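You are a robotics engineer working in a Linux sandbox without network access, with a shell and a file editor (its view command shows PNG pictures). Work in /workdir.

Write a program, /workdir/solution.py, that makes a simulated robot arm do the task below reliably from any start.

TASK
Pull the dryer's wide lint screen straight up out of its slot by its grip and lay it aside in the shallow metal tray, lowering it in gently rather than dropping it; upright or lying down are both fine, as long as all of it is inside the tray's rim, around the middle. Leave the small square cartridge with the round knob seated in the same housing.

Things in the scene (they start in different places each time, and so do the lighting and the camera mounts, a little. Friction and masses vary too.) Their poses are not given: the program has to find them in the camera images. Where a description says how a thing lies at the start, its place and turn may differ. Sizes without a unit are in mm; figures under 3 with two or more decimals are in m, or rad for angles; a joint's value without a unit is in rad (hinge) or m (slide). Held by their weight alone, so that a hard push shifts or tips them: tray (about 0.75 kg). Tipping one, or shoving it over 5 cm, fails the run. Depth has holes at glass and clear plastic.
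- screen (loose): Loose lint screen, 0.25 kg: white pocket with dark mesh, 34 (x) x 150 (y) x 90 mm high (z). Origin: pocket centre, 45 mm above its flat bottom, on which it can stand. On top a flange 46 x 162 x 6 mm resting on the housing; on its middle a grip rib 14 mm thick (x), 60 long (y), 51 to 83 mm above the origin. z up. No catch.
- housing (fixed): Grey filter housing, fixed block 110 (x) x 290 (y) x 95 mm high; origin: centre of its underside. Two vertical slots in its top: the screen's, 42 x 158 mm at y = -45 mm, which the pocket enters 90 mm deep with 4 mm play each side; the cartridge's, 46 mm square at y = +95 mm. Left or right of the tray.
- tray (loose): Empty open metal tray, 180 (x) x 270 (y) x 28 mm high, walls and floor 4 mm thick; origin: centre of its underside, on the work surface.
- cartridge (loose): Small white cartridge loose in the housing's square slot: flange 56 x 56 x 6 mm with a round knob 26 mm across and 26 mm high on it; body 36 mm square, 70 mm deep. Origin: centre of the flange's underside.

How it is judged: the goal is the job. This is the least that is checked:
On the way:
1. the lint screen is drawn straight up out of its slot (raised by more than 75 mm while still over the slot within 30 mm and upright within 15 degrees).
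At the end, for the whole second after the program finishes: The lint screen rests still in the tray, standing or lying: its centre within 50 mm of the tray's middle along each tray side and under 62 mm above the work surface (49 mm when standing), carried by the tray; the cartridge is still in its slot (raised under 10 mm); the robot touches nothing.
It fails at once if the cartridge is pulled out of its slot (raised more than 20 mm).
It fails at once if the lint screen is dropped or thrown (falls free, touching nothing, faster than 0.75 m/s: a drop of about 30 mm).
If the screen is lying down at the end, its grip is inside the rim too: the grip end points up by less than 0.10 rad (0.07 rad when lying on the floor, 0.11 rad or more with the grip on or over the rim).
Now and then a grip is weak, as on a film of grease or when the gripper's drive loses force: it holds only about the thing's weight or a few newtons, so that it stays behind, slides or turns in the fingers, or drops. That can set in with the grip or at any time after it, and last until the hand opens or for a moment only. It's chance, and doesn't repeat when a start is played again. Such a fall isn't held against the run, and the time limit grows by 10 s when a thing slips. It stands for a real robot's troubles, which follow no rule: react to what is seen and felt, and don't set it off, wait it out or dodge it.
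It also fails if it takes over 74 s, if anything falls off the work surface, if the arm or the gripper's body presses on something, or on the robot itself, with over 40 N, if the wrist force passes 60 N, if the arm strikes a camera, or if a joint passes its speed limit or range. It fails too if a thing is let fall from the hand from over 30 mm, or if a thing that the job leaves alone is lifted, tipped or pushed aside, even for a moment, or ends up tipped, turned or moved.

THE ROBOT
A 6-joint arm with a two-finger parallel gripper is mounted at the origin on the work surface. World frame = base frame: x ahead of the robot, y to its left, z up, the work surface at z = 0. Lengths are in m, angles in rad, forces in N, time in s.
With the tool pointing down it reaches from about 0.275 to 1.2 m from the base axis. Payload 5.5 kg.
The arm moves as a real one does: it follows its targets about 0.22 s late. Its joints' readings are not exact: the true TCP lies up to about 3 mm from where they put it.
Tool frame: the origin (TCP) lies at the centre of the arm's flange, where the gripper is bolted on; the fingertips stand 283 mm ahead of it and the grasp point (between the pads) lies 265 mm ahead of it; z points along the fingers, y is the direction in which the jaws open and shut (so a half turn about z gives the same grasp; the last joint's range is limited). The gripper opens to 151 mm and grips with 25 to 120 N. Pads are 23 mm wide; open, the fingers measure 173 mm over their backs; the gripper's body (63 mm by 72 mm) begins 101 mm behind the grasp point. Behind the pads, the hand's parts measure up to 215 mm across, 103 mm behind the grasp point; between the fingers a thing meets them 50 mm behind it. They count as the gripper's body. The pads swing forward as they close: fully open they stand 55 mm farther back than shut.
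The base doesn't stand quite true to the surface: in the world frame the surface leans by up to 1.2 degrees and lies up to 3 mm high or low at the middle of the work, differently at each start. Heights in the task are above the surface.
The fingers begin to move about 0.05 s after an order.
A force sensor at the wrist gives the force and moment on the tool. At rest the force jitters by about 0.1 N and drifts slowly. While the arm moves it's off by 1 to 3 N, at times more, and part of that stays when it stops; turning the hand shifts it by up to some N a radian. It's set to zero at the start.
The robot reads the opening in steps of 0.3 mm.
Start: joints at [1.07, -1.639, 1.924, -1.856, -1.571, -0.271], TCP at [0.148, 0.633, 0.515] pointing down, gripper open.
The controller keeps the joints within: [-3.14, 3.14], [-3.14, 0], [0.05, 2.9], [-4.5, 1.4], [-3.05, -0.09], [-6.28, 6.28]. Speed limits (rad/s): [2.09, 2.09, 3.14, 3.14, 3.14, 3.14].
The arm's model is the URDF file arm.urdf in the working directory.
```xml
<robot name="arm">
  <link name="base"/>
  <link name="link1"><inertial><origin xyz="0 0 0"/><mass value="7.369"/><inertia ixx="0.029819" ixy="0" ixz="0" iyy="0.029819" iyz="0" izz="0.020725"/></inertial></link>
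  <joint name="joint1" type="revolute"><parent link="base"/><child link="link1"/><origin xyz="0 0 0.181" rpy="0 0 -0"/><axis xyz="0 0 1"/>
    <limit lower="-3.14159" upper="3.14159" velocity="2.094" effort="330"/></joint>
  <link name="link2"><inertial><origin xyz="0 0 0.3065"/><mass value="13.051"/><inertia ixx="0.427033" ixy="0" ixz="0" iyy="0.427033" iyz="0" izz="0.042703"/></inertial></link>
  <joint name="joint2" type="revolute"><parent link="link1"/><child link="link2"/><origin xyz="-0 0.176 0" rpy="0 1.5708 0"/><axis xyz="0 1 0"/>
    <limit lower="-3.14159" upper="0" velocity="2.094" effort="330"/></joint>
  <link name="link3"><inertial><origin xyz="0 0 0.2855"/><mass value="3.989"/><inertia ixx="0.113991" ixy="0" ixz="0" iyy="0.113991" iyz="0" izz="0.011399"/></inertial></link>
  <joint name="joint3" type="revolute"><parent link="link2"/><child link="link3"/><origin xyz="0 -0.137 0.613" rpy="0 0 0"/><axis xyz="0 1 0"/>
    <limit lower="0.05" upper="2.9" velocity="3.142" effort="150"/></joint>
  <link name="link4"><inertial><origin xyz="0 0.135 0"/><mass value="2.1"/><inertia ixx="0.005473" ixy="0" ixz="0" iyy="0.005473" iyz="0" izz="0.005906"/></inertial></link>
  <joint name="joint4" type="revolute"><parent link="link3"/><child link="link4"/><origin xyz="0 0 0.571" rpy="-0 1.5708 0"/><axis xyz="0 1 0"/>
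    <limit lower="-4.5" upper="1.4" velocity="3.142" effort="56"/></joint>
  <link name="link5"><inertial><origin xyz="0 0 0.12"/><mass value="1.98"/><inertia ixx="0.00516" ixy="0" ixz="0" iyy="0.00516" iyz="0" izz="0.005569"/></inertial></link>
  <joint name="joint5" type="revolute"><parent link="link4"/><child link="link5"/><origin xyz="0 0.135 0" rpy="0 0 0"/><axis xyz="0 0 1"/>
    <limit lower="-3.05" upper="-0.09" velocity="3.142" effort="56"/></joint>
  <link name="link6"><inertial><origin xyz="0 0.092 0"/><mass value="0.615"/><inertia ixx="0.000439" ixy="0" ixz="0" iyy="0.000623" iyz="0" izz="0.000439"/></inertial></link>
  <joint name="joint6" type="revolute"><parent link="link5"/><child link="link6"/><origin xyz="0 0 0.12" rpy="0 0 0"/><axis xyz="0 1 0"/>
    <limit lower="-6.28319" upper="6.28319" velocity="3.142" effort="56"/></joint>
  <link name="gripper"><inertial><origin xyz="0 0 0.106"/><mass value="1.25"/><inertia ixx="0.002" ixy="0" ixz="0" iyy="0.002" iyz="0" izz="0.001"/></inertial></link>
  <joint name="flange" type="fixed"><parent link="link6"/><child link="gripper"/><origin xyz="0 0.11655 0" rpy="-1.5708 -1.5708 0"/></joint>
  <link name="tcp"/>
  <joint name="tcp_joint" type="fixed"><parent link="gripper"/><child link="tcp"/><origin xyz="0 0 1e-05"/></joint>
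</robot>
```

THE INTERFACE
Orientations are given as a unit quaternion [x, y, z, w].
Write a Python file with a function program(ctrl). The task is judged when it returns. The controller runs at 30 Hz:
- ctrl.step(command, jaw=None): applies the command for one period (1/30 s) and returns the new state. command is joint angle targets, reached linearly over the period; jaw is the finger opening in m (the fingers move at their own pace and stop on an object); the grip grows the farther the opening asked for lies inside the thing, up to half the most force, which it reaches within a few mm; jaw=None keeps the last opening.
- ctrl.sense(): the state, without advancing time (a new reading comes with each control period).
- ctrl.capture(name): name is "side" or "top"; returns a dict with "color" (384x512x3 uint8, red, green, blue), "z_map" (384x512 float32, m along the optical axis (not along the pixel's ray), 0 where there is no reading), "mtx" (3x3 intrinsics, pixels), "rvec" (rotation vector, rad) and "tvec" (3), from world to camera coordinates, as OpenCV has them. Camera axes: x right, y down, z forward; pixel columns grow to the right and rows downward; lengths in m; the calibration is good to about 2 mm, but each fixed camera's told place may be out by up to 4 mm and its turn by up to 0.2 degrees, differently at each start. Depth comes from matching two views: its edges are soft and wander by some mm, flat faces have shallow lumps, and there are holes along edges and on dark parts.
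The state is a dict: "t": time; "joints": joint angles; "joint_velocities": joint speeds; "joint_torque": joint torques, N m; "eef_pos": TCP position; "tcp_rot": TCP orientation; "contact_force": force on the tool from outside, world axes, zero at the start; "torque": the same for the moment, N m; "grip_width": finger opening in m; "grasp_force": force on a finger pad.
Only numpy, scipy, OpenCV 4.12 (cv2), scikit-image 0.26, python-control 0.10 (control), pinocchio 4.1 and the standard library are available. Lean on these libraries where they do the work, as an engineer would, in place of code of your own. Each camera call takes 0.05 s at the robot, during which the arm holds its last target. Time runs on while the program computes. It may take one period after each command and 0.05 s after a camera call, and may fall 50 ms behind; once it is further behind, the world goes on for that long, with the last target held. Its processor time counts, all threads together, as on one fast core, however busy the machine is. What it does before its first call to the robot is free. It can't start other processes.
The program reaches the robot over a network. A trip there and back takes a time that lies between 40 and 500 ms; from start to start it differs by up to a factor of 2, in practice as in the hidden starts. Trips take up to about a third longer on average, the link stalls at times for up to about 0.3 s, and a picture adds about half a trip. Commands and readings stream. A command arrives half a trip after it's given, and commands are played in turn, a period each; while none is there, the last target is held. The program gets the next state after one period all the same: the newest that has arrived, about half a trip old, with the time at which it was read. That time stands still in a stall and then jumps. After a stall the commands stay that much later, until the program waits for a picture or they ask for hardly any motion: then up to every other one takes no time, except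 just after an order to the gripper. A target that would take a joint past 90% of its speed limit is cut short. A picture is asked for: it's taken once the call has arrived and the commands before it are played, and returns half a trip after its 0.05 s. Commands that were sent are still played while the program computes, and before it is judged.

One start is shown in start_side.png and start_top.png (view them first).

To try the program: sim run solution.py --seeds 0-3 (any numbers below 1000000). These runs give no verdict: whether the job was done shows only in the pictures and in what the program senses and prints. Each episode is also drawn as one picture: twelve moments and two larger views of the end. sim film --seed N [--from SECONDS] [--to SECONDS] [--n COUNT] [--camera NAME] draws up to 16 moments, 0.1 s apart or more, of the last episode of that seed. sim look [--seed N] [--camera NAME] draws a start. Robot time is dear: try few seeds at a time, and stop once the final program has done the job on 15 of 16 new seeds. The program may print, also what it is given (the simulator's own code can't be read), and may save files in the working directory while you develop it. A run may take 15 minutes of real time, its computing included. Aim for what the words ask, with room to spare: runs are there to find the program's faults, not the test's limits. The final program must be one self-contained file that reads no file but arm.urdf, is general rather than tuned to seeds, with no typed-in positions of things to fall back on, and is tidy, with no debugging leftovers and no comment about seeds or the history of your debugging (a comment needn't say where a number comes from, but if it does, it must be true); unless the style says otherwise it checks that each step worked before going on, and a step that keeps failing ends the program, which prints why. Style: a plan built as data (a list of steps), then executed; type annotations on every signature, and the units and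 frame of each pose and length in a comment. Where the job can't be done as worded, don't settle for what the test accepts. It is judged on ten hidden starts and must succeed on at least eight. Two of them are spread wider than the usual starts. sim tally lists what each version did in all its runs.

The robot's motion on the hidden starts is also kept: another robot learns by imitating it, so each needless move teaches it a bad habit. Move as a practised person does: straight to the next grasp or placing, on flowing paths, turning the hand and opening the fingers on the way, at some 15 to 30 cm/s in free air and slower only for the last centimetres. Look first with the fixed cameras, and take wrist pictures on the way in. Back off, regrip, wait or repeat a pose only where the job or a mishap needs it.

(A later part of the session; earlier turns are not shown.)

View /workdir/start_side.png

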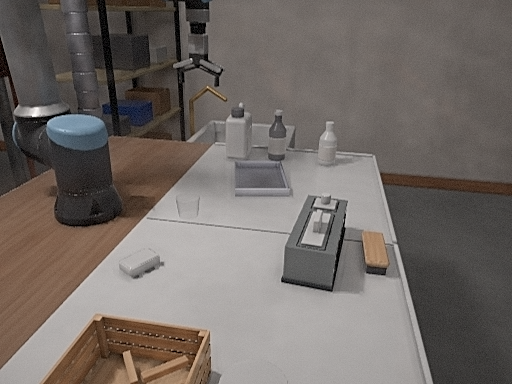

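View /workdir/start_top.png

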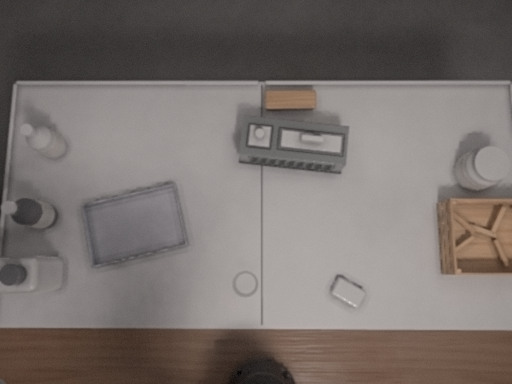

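```bash
cd /workdir; cat > solution.py <<'E'
"""Draw the lint screen out of its housing and set it down in the tray.

The program looks with the fixed cameras, builds a plan (a list of steps) and
executes it. When a step fails it finds the screen again and makes a new plan.

Units are m, rad, N and s throughout. Frames:
  world    the robot's base frame.
  surface  the world frame, leaned and shifted so that z = 0 is the work surface.
           Poses, points and heights are in this frame unless a comment names another.
  hand     the tool's axes (z along the fingers, y along the jaws' travel), with
           the origin between the fingertips as they stand when shut.
  screen, housing, tray: each thing's own frame, as the task describes it.
"""
from dataclasses import dataclass
from itertools import product
from typing import Any, Callable, Iterator, Optional, Sequence, Union

import cv2
import numpy as np
import pinocchio as pin
from scipy import ndimage, optimize

Array = np.ndarray
Pose = pin.SE3
Vector = Union[Array, Sequence[float]]
UP = np.array([0.0, 0.0, 1.0])

# The things: sizes (x, y, z) and offsets in m, each in its own frame.
HOUSING = np.array([0.110, 0.290, 0.095])
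SLOT_Y = -0.045
TRAY = np.array([0.180, 0.270, 0.028])
TRAY_WALL = 0.004
POCKET = np.array([0.034, 0.150, 0.090])
FLANGE = np.array([0.046, 0.162, 0.006])
RIB = np.array([0.014, 0.060, 0.032])
FLANGE_TOP = POCKET[2] / 2 + FLANGE[2]
SCREEN_BOXES = [(np.zeros(3), POCKET),  # (centre, size), m, screen frame
                ((FLANGE_TOP - FLANGE[2] / 2) * UP, FLANGE),
                ((FLANGE_TOP + RIB[2] / 2) * UP, RIB)]
SCREEN_CORNERS = np.array([centre + size * signs for centre, size in SCREEN_BOXES
                           for signs in product((-0.5, 0.5), repeat=3)])  # m, screen frame
LYING_PITCH = 0.067  # rad by which the grip end points up when the screen lies flat

# The robot.
PERIOD = 1 / 30  # s
FINGERTIPS = 0.283  # m ahead of the TCP, when shut
FINGER_LINK = 0.0793  # m, radius of the arc on which the pads swing
MAX_OPENING = 0.151  # m
PAD_STIFFNESS = 20e3  # N of grip per m of squeeze, near shut
INNER_RADIUS = 0.40  # m from the base axis that free moves keep to
LOOKOUTS = np.array([[0.28, 0.53], [0.34, -0.49]])  # m, hand x, y that clear the top view

# Motion.
FREE_SPEED, DRAW_SPEED, NEAR_SPEED = 0.30, 0.16, 0.07  # m/s
LOWER_SPEED, TOUCH_SPEED, JAW_SPEED = 0.035, 0.006, 0.07  # m/s
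ACCELERATION = 0.7  # m/s^2
TURN_LENGTH = 0.25  # m of path that one rad of turning counts for
CLEARANCE = 0.035  # m kept above things passed over
DRAW_HEIGHT = 0.160  # m, least rise from a grasp; the last DRAW_BLEND m of it curve
DRAW_BLEND = 0.05  # m
EASE_HEIGHT = 0.027  # m above the tray's floor from which the grip is light
MAX_TILT = 0.9  # rad between the fingers and straight down

# Forces, N.
FIRM_GRIP, LIGHT_GRIP = 35.0, 10.0
TOUCH_FORCE, BLOCKED_FORCE = 3.0, 40.0

MAX_ATTEMPTS = 5
LAST_ATTEMPT_TIME = 64.0  # s

# Map of the work area: x, y of each cell, m.
CELL = 0.004
GRID = np.stack(np.meshgrid(np.arange(0.15, 1.0, CELL), np.arange(-0.75, 0.75, CELL),
                            indexing="ij"), axis=-1)


class StepFailed(Exception):
    """A step did not have the effect it should."""


# ---------------------------------------------------------------- geometry

def turn(axis: str, angle: float) -> Array:
    """Rotation matrix for `angle` (rad) about the x, y or z axis."""
    return pin.utils.rotate(axis, float(angle))


def pose_at(position: Vector, rotation: Array) -> Pose:
    """Pose from a position (m) and a rotation matrix."""
    return Pose(np.array(rotation, float), np.array(position, float))


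def raised(pose: Pose, rise: float) -> Pose:
    """The pose moved up by `rise` (m)."""
    return pose_at(pose.translation + rise * UP, pose.rotation)


def transform(pose: Pose, points: Array) -> Array:
    """Points (..., 3; m) given in the frame `pose`, in that frame's parent."""
    return points @ pose.rotation.T + pose.translation


def at_height(xy: Array, height: float) -> Array:
    """Points (..., 2; m) with `height` (m) added as z."""
    return np.concatenate([xy, np.full(xy.shape[:-1] + (1,), height)], axis=-1)


def swing(source: Array, target: Array) -> Array:
    """The least rotation that takes one direction to another."""
    return pin.Quaternion.FromTwoVectors(source, target).matrix()


def outside(points: Array, size: Array) -> Array:
    """How far (m) points lie outside a centred rectangle in x, y; negative within."""
    return np.maximum(abs(points[..., 0]) - size[0] / 2, abs(points[..., 1]) - size[1] / 2)


def angle_between(first: Pose, second: Pose) -> float:
    """The turn (rad) from one pose to another."""
    return float(np.linalg.norm(pin.log3(first.rotation.T @ second.rotation)))


def pad_setback(opening: float) -> float:
    """How far (m) the fingertips stand behind the hand's origin at an opening (m)."""
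    return FINGER_LINK - float(np.sqrt(FINGER_LINK ** 2 - (opening / 2) ** 2))


# -------------------------------------------------------------- perception

class View:
    """One picture. Its camera's `pose` (m) is the told one, world frame, unless given."""

    def __init__(self, shot: dict[str, Any], pose: Optional[Pose] = None) -> None:
        self.grey = cv2.cvtColor(shot["color"], cv2.COLOR_RGB2GRAY).astype(np.float32)
        self.valid = shot["z_map"] > 0
        nearest = ndimage.distance_transform_edt(~self.valid, return_distances=False,
                                                 return_indices=True)
        self.depth = shot["z_map"][tuple(nearest)]  # m along the optical axis, holes filled
        self.intrinsics = np.asarray(shot["mtx"], float)
        told = pose_at(np.ravel(shot["tvec"]), pin.exp3(np.ravel(shot["rvec"]).astype(float)))
        self.pose = told.inverse() if pose is None else pose
        rows, columns = np.indices(self.depth.shape)
        pixels = np.stack([columns, rows, np.ones(rows.shape)], axis=-1)
        self.rays = pixels @ np.linalg.inv(self.intrinsics).T  # camera frame, z = 1

    def points(self) -> Array:
        """The point (m) seen in each pixel."""
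        return transform(self.pose, self.rays * self.depth[..., None])

    def project(self, points: Array) -> Array:
        """Pixel rows and columns (2, ...) of points (..., 3; m)."""
        image = transform(self.pose.inverse(), points) @ self.intrinsics.T
        return np.array([image[..., 1], image[..., 0]]) / image[..., 2]

    def sample(self, image: Array, points: Array) -> Array:
        """The values of an image at the pixels where points (m) appear."""
        return ndimage.map_coordinates(image, self.project(points), order=1)


@dataclass
class Scene:
    """What is known of the work place. Poses and heights: m, surface frame."""
    views: dict[str, View]  # the first pictures
    housing: Pose
    tray: Pose
    seat: Pose  # the screen as it sat in its slot
    clutter: Array  # height of what stood on each cell of GRID

    def heights(self) -> Array:
        """Height (m) of the obstacles on each cell, with the tray's thin walls drawn in."""
        from_rim = outside(transform(self.tray.inverse(), at_height(GRID, 0.0)), TRAY)
        return np.maximum(self.clutter, TRAY[2] * (abs(from_rim + TRAY_WALL / 2) < CELL))


def fit_surface(view: View) -> tuple[Array, Array]:
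    """The middle (m) and the normal of the work surface in a view, world frame."""
    points = view.points()[::3, ::3][view.valid[::3, ::3]]
    mapped = np.all((points[:, :2] > GRID[0, 0]) & (points[:, :2] < GRID[-1, -1]), axis=1)
    points = points[mapped]
    middle, normal = np.zeros(3), UP
    for tolerance in (0.03, 0.012, 0.008, 0.005, 0.005):  # m
        flat = points[abs((points - middle) @ normal) < tolerance]
        if len(flat) < 500:
            raise StepFailed("the work surface is not in view")
        middle, normal = flat.mean(axis=0), np.linalg.eigh(np.cov(flat.T))[1][:, 0]
    return middle, normal * np.sign(normal[2])


def level_views(views: dict[str, View]) -> Pose:
    """Put the cameras' poses in the surface frame; return that frame's pose (m, world)."""
    planes = {name: fit_surface(view) for name, view in views.items()}
    middle = planes["top"][0][:2]
    height = np.mean([(point - at_height(middle, 0.0)) @ up for point, up in planes.values()])
    lean = swing(UP, sum(up for _, up in planes.values()))
    on_surface = at_height(middle, np.clip(height, -0.003, 0.003))
    surface = pose_at(lean[:, 2] * (on_surface @ lean[:, 2]), lean)
    for name, view in views.items():
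        point, up = planes[name]
        position = surface.actInv(view.pose).translation.copy()
        position[2] = (view.pose.translation - point) @ up
        view.pose = pose_at(position, lean.T @ swing(up, lean[:, 2]) @ view.pose.rotation)
    return surface


def match_rectangle(evidence: Array, size: Array,
                    bands: list[tuple[float, float, float]]) -> tuple[Pose, float]:
    """The pose and score of the rectangle that best fits a map on GRID.

    Each band is (from, to, weight), with from and to in m outside the outline.
    """
    reach = int(np.hypot(size[0], size[1]) / 2 / CELL) + 8
    offsets = at_height(np.moveaxis(np.mgrid[-reach:reach + 1, -reach:reach + 1], 0, -1) * CELL, 0)
    evidence = evidence.astype(np.float32)

    def best_place(yaw: float) -> tuple[float, float, int]:
        distance = outside(offsets @ turn("z", yaw), size)
        kernel = np.zeros(distance.shape, np.float32)
        for start, end, weight in bands:
            band = (distance > start) & (distance <= end)
            kernel[band] = weight / band.sum()
        scores = cv2.filter2D(evidence, -1, kernel, borderType=cv2.BORDER_CONSTANT)
        return float(scores.max()), yaw, int(scores.argmax())

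    _, rough, _ = max(map(best_place, np.radians(np.arange(-90, 90, 6))))
    score, yaw, cell = max(map(best_place, rough + np.radians(np.arange(-3, 4))))
    return pose_at(at_height(GRID.reshape(-1, 2)[cell], 0.0), turn("z", yaw)), score


def find_housing(top: View) -> Pose:
    """The housing's pose (m), up to a half turn: a plateau of its size and height."""
    heights = top.sample(top.points()[..., 2], at_height(GRID, HOUSING[2]))
    plateau = (heights > HOUSING[2] - 0.025) & (heights < HOUSING[2] + 0.05)
    pose, score = match_rectangle(plateau, HOUSING, [(-1.0, 0.0, 1.0), (0.0, 0.02, -1.0)])
    if score < 0.6:
        raise StepFailed("the housing is not in view")
    return pose


def find_tray(top: View) -> Pose:
    """The tray's pose (m): its rim shows as a low ridge in the depth picture."""
    heights = top.sample(top.points()[..., 2], at_height(GRID, TRAY[2] - TRAY_WALL))
    low = ndimage.maximum_filter(abs(heights), 5) < TRAY[2] + 0.005
    pose, ridge = match_rectangle(
        low * np.clip(heights, -0.004, 0.015), TRAY,
        [(-0.008, 0.002, 1.0), (0.008, 0.02, -0.5), (-0.03, -0.014, -0.5)])
    if ridge < 0.004:
        raise StepFailed("the tray is not in view")
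    return pose


def flange_contrast(view: View, screen: Pose) -> float:
    """How many grey levels brighter it is just inside the flange's outline than outside."""
    along = np.linspace(-0.45, 0.45, 40)
    outline = np.array([(side, y) for side in (-0.5, 0.5) for y in along]
                       + [(x, end) for end in (-0.5, 0.5) for x in along[2::3]])
    inner, outer = (
        view.sample(view.grey, transform(screen, at_height(outline * size, FLANGE_TOP)))
        for size in (FLANGE[:2] - 0.004, FLANGE[:2] + 0.004))
    return float(np.mean(inner - outer))


def fit_flange(view: View, guess: Pose) -> tuple[Pose, float]:
    """The seated screen's pose (m) near a guess, from its flange's edges, and their contrast."""
    def moved(change: Vector) -> Pose:  # x and y in m, yaw in tens of rad
        return guess * pose_at([change[0], change[1], 0.0], turn("z", 10 * change[2]))

    def cost(change: Vector) -> float:
        return -flange_contrast(view, moved(change))

    start = min(product((-0.008, -0.004, 0.0, 0.004, 0.008), (-0.006, 0.0, 0.006), (0.0,)), key=cost)
    simplex = np.array(start) + np.vstack([np.zeros(3), 0.003 * np.eye(3)])
    best = optimize.minimize(cost, start, method="Nelder-Mead",
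                             options={"initial_simplex": simplex, "xatol": 2e-4, "fatol": 0.1})
    return moved(best.x), -best.fun


def find_seat(views: dict[str, View], housing: Pose) -> Pose:
    """The pose (m) of the screen in its slot, at whichever end of the housing that is."""
    guesses = [housing * pose_at([0.0, y, HOUSING[2] - POCKET[2] / 2], np.eye(3))
               for y in (SLOT_Y, -SLOT_Y)]
    seat, contrast = max((fit_flange(views["top"], guess) for guess in guesses),
                         key=lambda fit: fit[1])
    if contrast < 8:
        raise StepFailed("the screen is not seen in the housing")
    from_side, contrast = fit_flange(views["side"], seat)
    difference = from_side.translation - seat.translation
    if contrast < 8 or np.linalg.norm(difference) > 0.02:
        return seat
    # Across its line of sight the side camera counts as much as the top one.
    across = np.cross(UP, seat.translation - views["side"].pose.translation)
    shift = across * (difference @ across) / (across @ across) / 2
    return pose_at(seat.translation + shift, seat.rotation)


def map_clutter(views: dict[str, View], hand: Pose) -> Array:
    """Height (m) of what stands on each cell of GRID, leaving out the robot itself."""
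    heights = np.zeros(GRID.shape[:2])
    # The side camera smears edges along its rays: it only adds the tall things.
    for name, lowest in (("top", 0.015), ("side", 0.15)):
        points = views[name].points()[views[name].valid]
        points = points[(points[:, 2] > lowest) & (points[:, 2] < 0.40)]
        points = points[(np.linalg.norm(points[:, :2], axis=1) > 0.28)
                        & (np.linalg.norm(points[:, :2] - hand.translation[:2], axis=1) > 0.14)]
        cells = np.round((points[:, :2] - GRID[0, 0]) / CELL).astype(int)
        mapped = np.all((cells >= 0) & (cells < heights.shape), axis=1)
        np.maximum.at(heights, tuple(cells[mapped].T), points[mapped, 2])
    return ndimage.grey_closing(heights, 3)


def height_under(heights: Array, points: Array) -> Array:
    """The values (m) of a height map on GRID under points (n, 2 or 3; m)."""
    return ndimage.map_coordinates(heights, ((points[:, :2] - GRID[0, 0]) / CELL).T, order=0)


def render_depth(camera: Pose, rays: Array, screen: Pose,
                 boxes: Sequence[tuple[Array, Array]]) -> Array:
    """Depth (m) at which a camera's rays meet boxes of the screen; infinite on a miss."""
    eye = screen.actInv(camera)
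    slowness = 1 / (np.tensordot(eye.rotation, rays, axes=(1, 2)) + 1e-12)
    depth = np.full(rays.shape[:2], np.inf)
    for centre, size in boxes:
        low, high = ((centre + side * size - eye.translation)[:, None, None] * slowness
                     for side in (-0.5, 0.5))
        enter, leave = np.minimum(low, high).max(axis=0), np.maximum(low, high).min(axis=0)
        depth = np.where(enter < leave, np.minimum(depth, enter), depth)
    return depth


class Change:
    """How much nearer (m) than in the first picture a camera sees things around a point (m)."""

    def __init__(self, first: View, now: View, seat: Pose, around: Array, stride: int) -> None:
        distance = np.linalg.norm(around - now.pose.translation)
        reach = int(0.15 * now.intrinsics[0, 0] / distance)
        middle = np.clip(now.project(around).astype(int), 0, now.depth.shape)
        window = tuple(slice(max(pixel - reach, 0), pixel + reach, stride) for pixel in middle)
        self.camera, self.rays, self.before = now.pose, now.rays[window].copy(), first.depth[window]
        self.softness = 1.5 / stride  # samples
        self.steepness = (now.pose.translation[2] - around[2]) / distance
        self.seen = np.maximum(self.before - now.depth[window], 0.0)
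        old_grip = np.isfinite(render_depth(self.camera, self.rays, seat, SCREEN_BOXES[2:]))
        hidden = now.depth[window] < now.pose.actInv(around)[2] - 0.15
        self.usable = now.valid[window] & ~old_grip & ~hidden

    def expected(self, screen: Pose) -> Array:
        """The change (m) that the screen would make at a pose (m)."""
        depth = render_depth(self.camera, self.rays, screen, SCREEN_BOXES)
        return cv2.GaussianBlur(np.maximum(self.before - depth, 0.0), (0, 0), self.softness)

    def misfit(self, screen: Pose) -> Array:
        """Expected less seen change, as heights (m), in the usable pixels."""
        return self.steepness * (self.expected(screen) - self.seen)[self.usable]

    def support(self, screen: Pose) -> float:
        """The share of the pixels which the screen would cover that do show it."""
        expected = self.expected(screen)
        covered = self.usable & (expected * self.steepness > 0.02)
        agreeing = abs(self.seen - expected) < expected / 2
        return float(agreeing[covered].mean()) if covered.sum() > 30 else 0.0


def fit_screen(changes: list[Change], guess: Pose, freedoms: Sequence[int]) -> tuple[Pose, float]:
    """The screen's pose (m) near a guess that best explains the changes, and the misfit.

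    `freedoms` picks from x, y, z and the turns about them.
    """
    steps = np.diag([0.003] * 3 + [0.05] * 3)[list(freedoms)]  # m and rad

    def moved(amounts: Array) -> Pose:
        change = amounts @ steps
        return pose_at(guess.translation + change[:3], pin.exp3(change[3:]) @ guess.rotation)

    def misfit(amounts: Array) -> Array:
        return np.concatenate([change.misfit(moved(amounts)) for change in changes])

    def slopes(amounts: Array) -> Array:
        return np.column_stack([(misfit(amounts + step) - misfit(amounts - step)) / 2
                                for step in np.eye(len(steps))])

    best = optimize.least_squares(misfit, np.zeros(len(steps)), slopes, loss="soft_l1",
                                  f_scale=0.008, x_scale=3.0, ftol=2e-3, max_nfev=12)
    return moved(best.x), best.cost


def guess_fallen_poses(points: Array) -> list[Pose]:
    """Ways (m) in which the screen might lie or stand under points (m) seen from above."""
    middle, summit = points.mean(axis=0), np.percentile(points[:, 2], 95)
    normal = np.linalg.eigh(np.cov(points.T))[1][:, 0]
    normal = normal * np.sign(normal[2])
    lean = swing(UP, normal)
    in_plane = (points @ lean)[:, :2].astype(np.float32)
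    edge = np.radians(cv2.minAreaRect(in_plane)[2])
    guesses = [pose_at(middle - normal * POCKET[0] / 2,
                       lean @ turn("z", edge + quarter * np.pi / 2) @ turn("y", np.pi / 2))
               for quarter in range(4)]
    crest = points[points[:, 2] >= np.median(points[:, 2]), :2]
    along = np.linalg.eigh(np.cov(crest.T))[1][:, 1]
    for roll in np.radians([0, 40, -40, 90, -90, 180]):
        rotation = turn("z", np.arctan2(-along[0], along[1])) @ turn("x", roll)
        height = summit - (SCREEN_CORNERS @ rotation[2]).max()
        guesses.append(pose_at(at_height(crest.mean(axis=0), height), rotation))
    return guesses


def find_fallen_screen(scene: Scene, views: dict[str, View]) -> Pose:
    """The screen's pose (m) wherever it has come to rest, from what is new in the pictures."""
    top = views["top"]
    points = top.points()
    new = ((scene.views["top"].depth - top.depth > 0.018)
           & (points[..., 2] > 0.015) & (points[..., 2] < 0.27)
           & (np.linalg.norm(points[..., :2], axis=-1) > 0.28))
    labels, _ = ndimage.label(ndimage.binary_opening(new, np.ones((5, 5))))
    areas = np.bincount(labels[top.valid], minlength=2)[1:]
    if areas.max() < 150:
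        raise StepFailed("the screen is nowhere to be seen")
    points = points[(labels == areas.argmax() + 1) & top.valid]
    coarse, fine = ([Change(scene.views[name], views[name], scene.seat, points.mean(axis=0), stride)
                     for name in ("top", "side")] for stride in (3, 1))
    fits = [fit_screen(coarse, guess, range(6)) for guess in guess_fallen_poses(points)]
    screen, _ = fit_screen(fine, min(fits, key=lambda fit: fit[1])[0], range(6))
    if fine[0].support(screen) < 0.6:
        raise StepFailed("what is new on the work surface does not look like the screen")
    return screen


def is_seated(scene: Scene, name: str, view: View) -> bool:
    """Whether a camera sees the flange on the housing as it did at first."""
    (before, at_first), (now, contrast) = (fit_flange(picture, scene.seat)
                                           for picture in (scene.views[name], view))
    shift = np.linalg.norm(now.translation - before.translation)
    return bool(contrast > 0.7 * at_first and shift < 0.010)


def is_in_tray(screen: Pose, tray: Pose) -> bool:
    """Whether the screen stands or lies flat around the tray's middle, all within the rim."""
    local = tray.actInv(screen)
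    x, y, z = local.translation  # m, tray frame
    standing = local.rotation[2, 2] > np.cos(0.12) and z < 0.058
    lying = abs(local.rotation[2, 0]) > np.cos(0.15) and z < 0.031
    within = outside(transform(local, SCREEN_CORNERS), TRAY).max() < -TRAY_WALL
    return bool((standing or lying) and within and max(abs(x), abs(y)) < 0.038)


def is_seen_placed(scene: Scene, side: View, place: Pose) -> bool:
    """Whether the side camera sees the screen in the tray, near the pose (m) meant for it."""
    change = Change(scene.views["side"], side, scene.seat, place.translation, 2)
    if not change.usable.any():
        return False
    screen, _ = fit_screen([change], place, (0, 1))
    return change.support(screen) > 0.6 and is_in_tray(screen, scene.tray)


# ------------------------------------------------------------------ motion

@dataclass(frozen=True)
class Waypoint:
    """A corner of the hand's path."""
    pose: Pose  # of the hand, m, surface frame
    speed: float  # m/s on the way here
    blend: float = 0.0  # m before and after the corner over which it is rounded


def trajectory(start: Pose, path: Sequence[Waypoint]) -> list[Pose]:
    """Hand poses (m), one per period, flowing through a path from rest to rest."""
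    nodes = np.array([np.r_[pose.translation,
                            TURN_LENGTH * pin.log3(pose.rotation @ start.rotation.T)]
                      for pose in [start] + [point.pose for point in path]])
    legs = np.diff(nodes, axis=0)
    lengths = np.linalg.norm(legs, axis=1) + 1e-9
    blends = np.array([0.0] + [point.blend for point in path[:-1]] + [0.0])
    per_blend = legs / np.maximum(lengths, blends[:-1] + blends[1:])[:, None]
    begins = nodes[:-1] + per_blend * blends[:-1, None]
    ends = nodes[1:] - per_blend * blends[1:, None]
    share = np.linspace(0, 1, 61)[1:, None]
    pieces, limits = [nodes[:1]], [0.0]
    for i, point in enumerate(path):
        pieces.append(begins[i] + share * (ends[i] - begins[i]))
        limits += [point.speed] * len(share)
        if blends[i + 1] > 0:
            pieces.append((1 - share) ** 2 * ends[i] + 2 * share * (1 - share) * nodes[i + 1]
                          + share ** 2 * begins[i + 1])
            limits += list(np.linspace(point.speed, path[i + 1].speed, len(share)))
    curve = np.vstack(pieces)
    distinct = np.r_[True, np.linalg.norm(np.diff(curve, axis=0), axis=1) > 1e-6]
    curve, limits = curve[distinct], np.array(limits)[distinct]
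    if len(curve) < 3:
        return [path[-1].pose]

    gaps = np.linalg.norm(np.diff(curve, axis=0), axis=1)
    headings = np.diff(curve, axis=0) / gaps[:, None]
    curvature = 2 * np.linalg.norm(np.diff(headings, axis=0), axis=1) / (gaps[1:] + gaps[:-1])
    squared = np.r_[0.0, np.minimum(limits[1:-1] ** 2, ACCELERATION / (curvature + 1e-9)), 0.0]
    gain = 2 * ACCELERATION * np.r_[0.0, np.cumsum(gaps)]
    squared = np.minimum.accumulate(squared - gain) + gain
    squared = np.minimum.accumulate((squared + gain)[::-1])[::-1] - gain
    speeds = np.sqrt(np.maximum(squared, 0.0))
    times = np.r_[0.0, np.cumsum(2 * gaps / (speeds[1:] + speeds[:-1]))]
    ticks = np.arange(-PERIOD, times[-1] + 3 * PERIOD, PERIOD)
    samples = np.column_stack([np.interp(ticks, times, column) for column in curve.T])
    return [pose_at(sample[:3], pin.exp3(sample[3:] / TURN_LENGTH) @ start.rotation)
            for sample in ndimage.uniform_filter1d(samples, 5, axis=0, mode="nearest")]


class Robot:
    """The arm and the gripper, commanded by the hand's pose in the surface frame."""

    def __init__(self, ctrl: Any, model: pin.Model, surface: Pose) -> None:
        self.ctrl, self.model, self.data = ctrl, model, model.createData()
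        self.tcp = model.getFrameId("tcp")
        self.surface = surface  # m, world frame
        self.tips = pose_at(FINGERTIPS * UP, np.eye(3))  # m, tool frame
        self.state = ctrl.sense()
        self.joints = np.array(self.state["joints"])  # rad, as last commanded
        self.jaw = MAX_OPENING  # m, as last commanded
        self.hand = self.measured_hand()  # m, as last commanded

    def measured_hand(self) -> Pose:
        """The hand's pose (m) by the newest reading."""
        tcp = pin.XYZQUATToSE3(np.r_[self.state["eef_pos"], self.state["tcp_rot"]])
        return self.surface.actInv(tcp * self.tips)

    def force(self) -> Array:
        """The force (N, surface frame) on the hand from outside."""
        return self.surface.rotation.T @ self.state["contact_force"]

    def holds(self, width: float) -> bool:
        """Whether something of about this width (m) keeps the fingers apart."""
        opening = self.state["grip_width"]
        return bool(width - 0.0055 < opening < width + 0.008)

    def command(self, hand: Pose, jaw: float) -> None:
        """Ask for a hand pose (m) and an opening (m) for one period."""
        goal, joints = self.surface * hand * self.tips.inverse(), self.joints
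        for _ in range(3):
            jacobian = pin.computeFrameJacobian(self.model, self.data, joints, self.tcp)
            pin.framesForwardKinematics(self.model, self.data, joints)
            error = pin.log6(self.data.oMf[self.tcp].actInv(goal)).vector
            joints = joints + np.linalg.solve(jacobian, error)
        if (np.any(joints < self.model.lowerPositionLimit + 0.02)
                or np.any(joints > self.model.upperPositionLimit - 0.02)
                or np.any(abs(joints - self.joints) > 0.85 * PERIOD * self.model.velocityLimit)):
            raise StepFailed("the path is beyond the joints' limits")
        self.joints, self.hand, self.jaw = joints, hand, float(np.clip(jaw, 0.0, MAX_OPENING))
        self.state = self.ctrl.step(joints, self.jaw)

    def move_jaw(self, opening: float, done: Callable[[], bool]) -> bool:
        """Move the fingers towards an opening (m) until `done`; say if that came about."""
        duration = abs(opening - self.jaw) / JAW_SPEED + 1.3  # s
        for _ in range(int(duration / PERIOD)):
            stride = np.clip(opening - self.jaw, -JAW_SPEED * PERIOD, JAW_SPEED * PERIOD)
            self.command(self.hand, self.jaw + stride)
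            if done():
                return True
        return False

    def check_free(self) -> None:
        """If the hand presses on something, take the pressure off and fail."""
        if np.linalg.norm(self.force()) > BLOCKED_FORCE:
            ahead, blocked = self.hand, self.measured_hand()
            lead = np.linalg.norm(ahead.translation - blocked.translation)  # m
            for share in np.linspace(0, 1, 3 + int(lead / (FREE_SPEED * PERIOD)))[1:]:
                self.command(Pose.Interpolate(ahead, blocked, share), self.jaw)
            self.move_jaw(self.jaw, lambda: np.linalg.norm(self.force()) < BLOCKED_FORCE / 2)
            raise StepFailed("the hand is blocked")

    def brake(self, ahead: Sequence[Pose]) -> None:
        """Come smoothly to rest along the poses (m) that were to follow."""
        poses = [self.hand, *ahead]
        for progress in np.cumsum(np.linspace(1, 0, 11)[1:-1]):
            index, share = int(progress), progress % 1
            if index + 1 < len(poses):
                self.command(Pose.Interpolate(poses[index], poses[index + 1], share), self.jaw)


# ------------------------------------------------------------------- steps

@dataclass(frozen=True)
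class Move:
    """Move the empty hand, bringing the fingers to an opening on the way."""
    name: str
    path: list[Waypoint]
    opening: float  # m

    def run(self, robot: Robot) -> None:
        poses = trajectory(robot.hand, self.path)
        jaws = np.interp(np.linspace(0, 1, len(poses)), (0.1, 0.55), (robot.jaw, self.opening))
        for pose, jaw in zip(poses, jaws):
            robot.command(pose, jaw)
            robot.check_free()


@dataclass(frozen=True)
class Grip:
    """Close the fingers firmly on a part of known width."""
    name: str
    width: float  # m

    def run(self, robot: Robot) -> None:
        def firm() -> bool:
            return robot.holds(self.width) and robot.state["grasp_force"] > FIRM_GRIP

        if not robot.move_jaw(self.width - 0.012, firm):
            raise StepFailed(f"no firm grip: {robot.state['grasp_force']:.0f} N at an opening "
                             f"of {1000 * robot.state['grip_width']:.0f} mm")


@dataclass(frozen=True)
class Carry:
    """Carry the screen along a path that ends downwards, until the tray is felt to bear it.

    For the last of the descent the grip is light, so that the fingers slide rather
    than press when the screen lands, however low it has come to hang in them.
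    """
    name: str
    path: list[Waypoint]
    width: float  # m, of the part held
    landing: Pose  # of the hand where the screen should meet the floor, m, surface frame

    def light_opening(self, robot: Robot) -> float:
        """The opening (m) that should give a light grip, by the newest readings."""
        leverage = 1 - pad_setback(self.width) / FINGER_LINK
        excess = robot.state["grasp_force"] - LIGHT_GRIP
        return robot.state["grip_width"] + excess * leverage ** 2 / PAD_STIFFNESS

    def run(self, robot: Robot) -> None:
        poses = trajectory(robot.hand, self.path)
        hanging = [robot.force()[2]]  # N, upward force while the screen is in the air
        openings: list[float] = []  # m
        for index, pose in enumerate(poses):
            landing = np.linalg.norm(pose.translation - self.landing.translation) < EASE_HEIGHT
            if landing and pose.translation[2] < robot.hand.translation[2]:
                openings.append(self.light_opening(robot))
            else:
                hanging.append(robot.force()[2])
            robot.command(pose, np.mean(openings[-10:]) if openings else robot.jaw)
            if openings and robot.force()[2] > np.median(hanging[-45:]) + TOUCH_FORCE:
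                return
            if not robot.holds(self.width):
                robot.brake(poses[index + 1:])
                raise StepFailed("the screen slipped out of the fingers")
            robot.check_free()
        raise StepFailed("the tray's floor was not felt")


@dataclass(frozen=True)
class Release:
    """Open the fingers until they are clear of the part that they held."""
    name: str
    width: float  # m, of that part

    def run(self, robot: Robot) -> None:
        def clear() -> bool:
            return robot.state["grip_width"] > self.width + 0.004 and robot.state["grasp_force"] < 1

        if not robot.move_jaw(self.width + 0.020, clear):
            raise StepFailed("the fingers did not open")


Step = Union[Move, Grip, Carry, Release]


def execute(robot: Robot, plan: Sequence[Step]) -> None:
    """Run the steps in turn; the first that fails ends the plan."""
    for step in plan:
        try:
            step.run(robot)
        except StepFailed as failure:
            raise StepFailed(f"{step.name}: {failure}") from failure


# ---------------------------------------------------------------- planning

@dataclass(frozen=True)
class Transfer:
    """How the screen gets from where it is into the tray."""
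    source: Pose  # of the screen, m, surface frame
    place: Pose  # of the screen, m, surface frame
    grasp: Pose  # of the hand, m, screen frame
    width: float  # m, of the part held

    @property
    def opening(self) -> float:
        """The fingers' opening (m) on the way in."""
        return self.width + 0.028


def grasps() -> Iterator[tuple[Pose, float]]:
    """Ways to hold the screen: the hand's pose (m, screen frame) and the width held (m)."""
    def grasp(tips: Vector, fingers: Vector, jaws: Vector, width: float) -> tuple[Pose, float]:
        rotation = np.column_stack([np.cross(jaws, fingers), jaws, fingers])
        return pose_at(tips + pad_setback(width) * rotation[:, 2], rotation), width

    for flip in (1.0, -1.0):
        # By the faces of its grip.
        for slant in np.radians([0, 22, -22, 45, -45]):
            fingers = turn("x", slant) @ -UP
            tips = (FLANGE_TOP + 0.021) * UP + 0.011 * fingers
            yield grasp(tips, fingers, [flip, 0, 0], RIB[0])
        # Lying on either face: by the ends of its grip, or from bottom to flange beside it.
        for face in (1.0, -1.0):
            yield grasp([0.010 * face, 0, FLANGE_TOP + 0.019], [face, 0, 0], [0, flip, 0], RIB[1])
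            for y in (0.052, -0.052):
                yield grasp([0.006 * face, y, FLANGE[2] / 2], [face, 0, 0], [0, 0, flip],
                            POCKET[2] + FLANGE[2])


def places(tray: Pose) -> Iterator[Pose]:
    """Poses (m) of the screen at rest in the tray's middle: standing, or on either face."""
    for yaw, pitch in product((0.0, np.pi), (0, 1, -1)):
        rotation = turn("z", yaw) @ turn("y", pitch * (np.pi / 2 - LYING_PITCH))
        height = TRAY_WALL - (SCREEN_CORNERS @ rotation[2]).min()
        yield tray * pose_at([-0.012 * rotation[0, 2], 0.0, height], rotation)


def hand_outline(opening: float) -> Array:
    """Points (m, hand frame) on the fingertips and the knuckles at an opening (m)."""
    profile = [(0.0, 0.0), (0.006, 0.0), (0.012, 0.0), (0.016, 0.03), (0.034, 0.05)]  # out, back
    return np.array([[x, side * (opening / 2 + out), -pad_setback(opening) - back]
                     for x in (-0.013, 0.0, 0.013) for side in (-1, 1) for out, back in profile])


def choose_transfer(scene: Scene, screen: Pose, hand: Pose) -> Transfer:
    """The grasp and the place that leave the fingers most room and turn the hand least."""
    heights = scene.heights()
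    over_slot = outside(transform(scene.seat.inverse(), at_height(GRID, 0.0)), FLANGE) < 0.02
    heights[over_slot] = HOUSING[2]
    padded = ndimage.maximum_filter(heights, 5)
    options = []
    for (grasp, width), place in product(grasps(), places(scene.tray)):
        pick, landing = screen * grasp, place * grasp
        tilts = np.arccos(np.clip([-pick.rotation[2, 2], -landing.rotation[2, 2]], -1, 1))
        if tilts.max() > MAX_TILT:
            continue
        transfer = Transfer(screen, place, grasp, width)
        outline = transform(pick, np.vstack([hand_outline(width), hand_outline(transfer.opening)]))
        if np.any(height_under(heights, outline) > outline[:, 2]):
            continue
        crowding = np.mean(height_under(padded, outline) > outline[:, 2])
        turning = angle_between(hand, pick) + angle_between(pick, landing)
        overhang = np.linalg.norm((pick.translation - screen.translation)[:2])  # m
        options.append((tilts.sum() + 0.2 * turning + 10 * overhang + 10 * crowding, transfer))
    if not options:
        raise StepFailed("the screen lies where the fingers cannot get at it")
    return min(options, key=lambda option: option[0])[1]


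def crossing(scene: Scene, start: Pose, end: Pose, hang: float) -> list[Waypoint]:
    """The waypoints, if any, needed between two hand poses (m) to pass round the robot's
    base and over the clutter, with a load that hangs `hang` (m) below the hand."""
    shares = np.linspace(0, 1, 51)
    track = start.translation + shares[:, None] * (end.translation - start.translation)
    corners = set()
    radii = np.linalg.norm(track[:, :2], axis=1)
    nearest = int(radii.argmin())
    if radii[nearest] < min(INNER_RADIUS, radii[0], radii[-1]) - 0.02:
        bulge = track[nearest, :2] * (INNER_RADIUS / radii[nearest] - 1)
        track[:, :2] += np.outer(np.interp(shares, (0, shares[nearest], 1), (0, 1, 0)), bulge)
        corners.add(nearest)
    swept = ndimage.maximum_filter(scene.heights(), int(0.19 / CELL))
    needed = height_under(swept, track) + hang + CLEARANCE
    too_low = np.flatnonzero(needed[1:-1] > track[1:-1, 2] + 0.008) + 1
    if len(too_low):
        first, last, cruise = too_low[0], too_low[-1], needed[too_low].max()
        track[:, 2] = np.interp(shares, shares[[0, first, last, -1]],
                                (track[0, 2], cruise, cruise, track[-1, 2]))
        corners.update((first, last))
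    return [Waypoint(pose_at(track[i], Pose.Interpolate(start, end, shares[i]).rotation),
                     FREE_SPEED, blend=0.10) for i in sorted(corners)]


def backed_off(hand: Pose, distance: float) -> Pose:
    """The hand's pose drawn back along its fingers by a distance (m)."""
    return hand * pose_at(-distance * UP, np.eye(3))


def plan_pick(scene: Scene, transfer: Transfer, hand: Pose) -> list[Step]:
    """Steps that take the empty hand from its pose (m) to a grip on the screen."""
    pick = transfer.source * transfer.grasp
    above = backed_off(pick, 0.11)
    return [
        Move("reach for the screen",
             [*crossing(scene, hand, above, 0.015),
              Waypoint(above, FREE_SPEED, blend=0.065),
              Waypoint(backed_off(pick, 0.02), DRAW_SPEED),
              Waypoint(pick, NEAR_SPEED)], transfer.opening),
        Grip("grip the screen", transfer.width),
    ]


def plan_delivery(scene: Scene, transfer: Transfer, hand: Pose) -> list[Step]:
    """Steps that take the screen, held at a hand pose (m), into the tray and leave it there."""
    pick, landing = transfer.source * transfer.grasp, transfer.place * transfer.grasp
    hang = max(pick.translation[2] - transform(transfer.source, SCREEN_CORNERS)[:, 2].min(),
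               landing.translation[2] - TRAY_WALL)  # m
    cruise = pick.translation[2] + DRAW_HEIGHT  # m
    drawn, over_tray = (raised(pose, cruise - pose.translation[2]) for pose in (hand, landing))
    return [
        Carry("draw the screen up and lower it into the tray",
              [Waypoint(drawn, DRAW_SPEED, blend=DRAW_BLEND),
               *crossing(scene, drawn, over_tray, hang),
               Waypoint(over_tray, FREE_SPEED, blend=0.10),
               Waypoint(raised(landing, EASE_HEIGHT), DRAW_SPEED),
               Waypoint(raised(landing, 0.004), LOWER_SPEED),
               Waypoint(raised(landing, -0.020), TOUCH_SPEED)], transfer.width, landing),
        Release("let go", transfer.width),
        Move("withdraw", [Waypoint(backed_off(landing, 0.09), DRAW_SPEED)], transfer.width + 0.020),
    ]


def plan_back_off(transfer: Transfer, hand: Pose) -> list[Step]:
    """Steps that free the hand, at a pose (m), after a mishap."""
    ends = [screen * transfer.grasp for screen in (transfer.source, transfer.place)]
    distance = min(np.linalg.norm(hand.translation - end.translation) for end in ends)  # m
    clear = backed_off(hand, max(0.07 - distance, 0.0))
    return [Release("open the hand", transfer.width),
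            Move("back off", [Waypoint(clear, DRAW_SPEED)], transfer.width + 0.020)]


def plan_stand_aside(scene: Scene, hand: Pose, opening: float) -> list[Step]:
    """Steps that take the arm out of the top camera's view, from a hand pose (m)."""
    lookout = min(LOOKOUTS, key=lambda xy: np.linalg.norm(xy - hand.translation[:2]))
    height = max(scene.clutter.max(), HOUSING[2] + FLANGE[1]) + CLEARANCE  # m
    aside = pose_at(at_height(lookout, height), swing(hand.rotation[:, 2], -UP) @ hand.rotation)
    up = raised(hand, max(height - hand.translation[2], 0.0))
    return [Move("clear the view", [Waypoint(up, FREE_SPEED, blend=0.05),
                                    *crossing(scene, up, aside, 0.0),
                                    Waypoint(aside, FREE_SPEED)], opening)]


# ----------------------------------------------------------------- the job

def survey(ctrl: Any) -> tuple[Robot, Scene]:
    """Take the first pictures and find the things in them."""
    model = pin.buildModelFromUrdf("arm.urdf")
    views = {name: View(ctrl.capture(name)) for name in ("top", "side")}
    robot = Robot(ctrl, model, level_views(views))
    housing = find_housing(views["top"])
    return robot, Scene(views, housing, find_tray(views["top"]), find_seat(views, housing),
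                        map_clutter(views, robot.hand))


def look_for_screen(robot: Robot, scene: Scene, place: Pose) -> Optional[Pose]:
    """The pose (m) from which the screen is still to be fetched; None if it is in the tray."""
    def look(name: str) -> View:
        return View(robot.ctrl.capture(name), scene.views[name].pose)

    side = look("side")
    if is_seen_placed(scene, side, place):
        return None
    if is_seated(scene, "side", side):
        return scene.seat
    execute(robot, plan_stand_aside(scene, robot.hand, robot.jaw))
    views = {name: look(name) for name in ("side", "top")}
    if all(is_seated(scene, name, view) for name, view in views.items()):
        return scene.seat
    scene.tray = find_tray(views["top"])
    screen = find_fallen_screen(scene, views)
    return None if is_in_tray(screen, scene.tray) else screen


def attempt(robot: Robot, scene: Scene, transfer: Transfer) -> None:
    """Plan and execute one transfer. After a mishap, leave the hand empty and free."""
    plan = (plan_pick(scene, transfer, robot.hand)
            + plan_delivery(scene, transfer, transfer.source * transfer.grasp))
    try:
        execute(robot, plan)
    except StepFailed as failure:
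        print(f"At {robot.state['t']:.1f} s, {failure}.")
        lifted = robot.hand.translation[2] - (transfer.source * transfer.grasp).translation[2]
        if robot.holds(transfer.width) and abs(lifted) > 0.01:
            execute(robot, [Grip("grip the screen again", transfer.width),
                            *plan_delivery(scene, transfer, robot.hand)])
        else:
            execute(robot, plan_back_off(transfer, robot.hand))


def program(ctrl: Any) -> None:
    """Move the lint screen from its slot to the tray, or print why that could not be done."""
    try:
        robot, scene = survey(ctrl)
        screen: Optional[Pose] = scene.seat
        for _ in range(MAX_ATTEMPTS):
            transfer = choose_transfer(scene, screen, robot.hand)
            attempt(robot, scene, transfer)
            screen = look_for_screen(robot, scene, transfer.place)
            if screen is None:
                print("Done: the screen is seen resting in the tray.")
                return
            if robot.state["t"] > LAST_ATTEMPT_TIME:
                raise StepFailed("no time is left for another attempt")
        raise StepFailed(f"the screen is not in the tray after {MAX_ATTEMPTS} attempts")
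    except StepFailed as failure:
        print(f"Stopped: {failure}.")
E
cat > off.py <<'E'
import pickle,glob,time,numpy as np
import solution as S
np.set_printoptions(precision=4,suppress=True,linewidth=160)
class C:
    def __init__(s,d):s.d=d
    def capture(s,k):return s.d[k][0]
    def sense(s):return s.d['s']
if __name__=='__main__':
  for f in sorted(glob.glob('data/c_*')):
    d=pickle.load(open(f,'rb'));t=time.process_time();r,sc=S.survey(C(d));t1=time.process_time()
    tr=S.choose_transfer(sc,sc.seat,r.hand);pl=S.plan_pick(sc,tr,r.hand)+S.plan_delivery(sc,tr,tr.source*tr.grasp)
    print(f,sc.seat.translation,sc.tray.translation,tr.grasp.translation,t1-t,time.process_time()-t1)
    h=r.hand
    for s in pl:
        if hasattr(s,'path'):
            t=time.process_time();T=S.trajectory(h,s.path);h=T[-1];P=np.array([p.translation for p in T])
            print('  ',len(T)/30,round(time.process_time()-t,3),np.linalg.norm(np.diff(P,2,axis=0),axis=1).max()*900,*[w.pose.translation.round(3) for w in s.path])
    side=S.View(d['side'][1],sc.views['side'].pose);print(S.is_seen_placed(sc,side,tr.place),S.is_seated(sc,'side',side))
    if '253419' in f:
        side=S.View(pickle.load(open('data/exp.pkl','rb'))[1]['end']['side'],sc.views['side'].pose);print('END',S.is_seen_placed(sc,side,tr.place),S.is_seated(sc,'side',side))
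E
OMP_NUM_THREADS=1 OPENBLAS_NUM_THREADS=1 python3 off.py
```

```text
data/c_142236.pkl [0.4894 0.0849 0.05  ] [ 0.542 -0.202  0.   ] [0.     0.     0.0607] 0.321643188 0.011527105999999954
   3.433333333333333 0.001 0.8887973574915087 [0.224 0.515 0.255] [0.245 0.482 0.255] [0.489 0.085 0.221] [0.489 0.085 0.131] [0.489 0.085 0.111]
   7.566666666666666 0.001 0.8844650298848344 [0.489 0.085 0.271] [ 0.542 -0.202  0.271] [ 0.542 -0.202  0.137] [ 0.542 -0.202  0.114] [ 0.542 -0.202  0.09 ]
   1.0666666666666667 0.0 0.7538397685351472 [ 0.542 -0.202  0.2  ]
False True
data/c_253419.pkl [0.6362 0.0517 0.05  ] [ 0.506 -0.294  0.   ] [0.     0.     0.0607] 0.3224423069999999 0.01158211500000017
   3.7666666666666666 0.001 0.8753912115889725 [0.187 0.589 0.262] [0.323 0.425 0.262] [0.636 0.052 0.221] [0.636 0.052 0.131] [0.636 0.052 0.111]
   7.866666666666666 0.002 0.8690761358373946 [0.636 0.052 0.271] [ 0.506 -0.294  0.271] [ 0.506 -0.294  0.137] [ 0.506 -0.294  0.114] [ 0.506 -0.294  0.09 ]
   1.0666666666666667 0.0 0.7538397685351597 [ 0.506 -0.294  0.2  ]
False True
END True False
data/c_324933.pkl [ 0.5738 -0.296   0.05  ] [0.546 0.342 0.   ] [0.     0.     0.0607] 0.3060530720000001 0.01135341599999995
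   4.633333333333334 0.001 0.8953476574736143 [0.191 0.544 0.257] [0.225 0.469 0.257] [ 0.574 -0.296  0.221] [ 0.574 -0.296  0.131] [ 0.574 -0.296  0.111]
   8.733333333333333 0.002 0.8952152917659323 [ 0.574 -0.296  0.271] [0.546 0.342 0.271] [0.546 0.342 0.137] [0.546 0.342 0.114] [0.546 0.342 0.09 ]
   1.0666666666666667 0.0 0.7538397685351597 [0.546 0.342 0.2  ]
False True
data/c_351331.pkl [0.4631 0.2737 0.05  ] [ 0.626 -0.274  0.   ] [0.     0.     0.0607] 0.306262233 0.010987124999999986
   2.8333333333333335 0.001 0.8504550922866523 [0.209 0.56  0.26 ] [0.33  0.424 0.26 ] [0.463 0.274 0.221] [0.463 0.274 0.131] [0.463 0.274 0.111]
   8.5 0.001 0.8924529077876099 [0.463 0.274 0.271] [ 0.626 -0.274  0.271] [ 0.626 -0.274  0.137] [ 0.626 -0.274  0.114] [ 0.626 -0.274  0.09 ]
   1.0666666666666667 0.0 0.7538397685351597 [ 0.626 -0.274  0.2  ]
False True
data/c_385608.pkl [ 0.4518 -0.1795  0.05  ] [0.558 0.21  0.   ] [0.     0.     0.0607] 0.29494244400000014 0.011742595999999939
   4.1 0.001 0.8949298952841366 [0.374 0.143 0.228] [ 0.452 -0.18   0.221] [ 0.452 -0.18   0.131] [ 0.452 -0.18   0.111]
   7.966666666666667 0.001 0.8798097016607996 [ 0.452 -0.18   0.271] [0.558 0.21  0.271] [0.558 0.21  0.137] [0.558 0.21  0.114] [0.558 0.21  0.09 ]
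   1.0666666666666667 0.0 0.7538397685351597 [0.558 0.21  0.2  ]
False True
data/c_455423.pkl [ 0.5974 -0.3352  0.05  ] [0.466 0.15  0.   ] [0.     0.     0.0607] 0.29157804799999987 0.010717156000000116
   4.8 0.001 0.9830164209165395 [ 0.597 -0.335  0.221] [ 0.597 -0.335  0.131] [ 0.597 -0.335  0.111]
   8.3 0.001 0.884741053809088 [ 0.597 -0.335  0.271] [0.466 0.15  0.271] [0.466 0.15  0.137] [0.466 0.15  0.114] [0.466 0.15  0.09 ]
   1.0666666666666667 0.0 0.7538397685351597 [0.466 0.15  0.2  ]
False True
```

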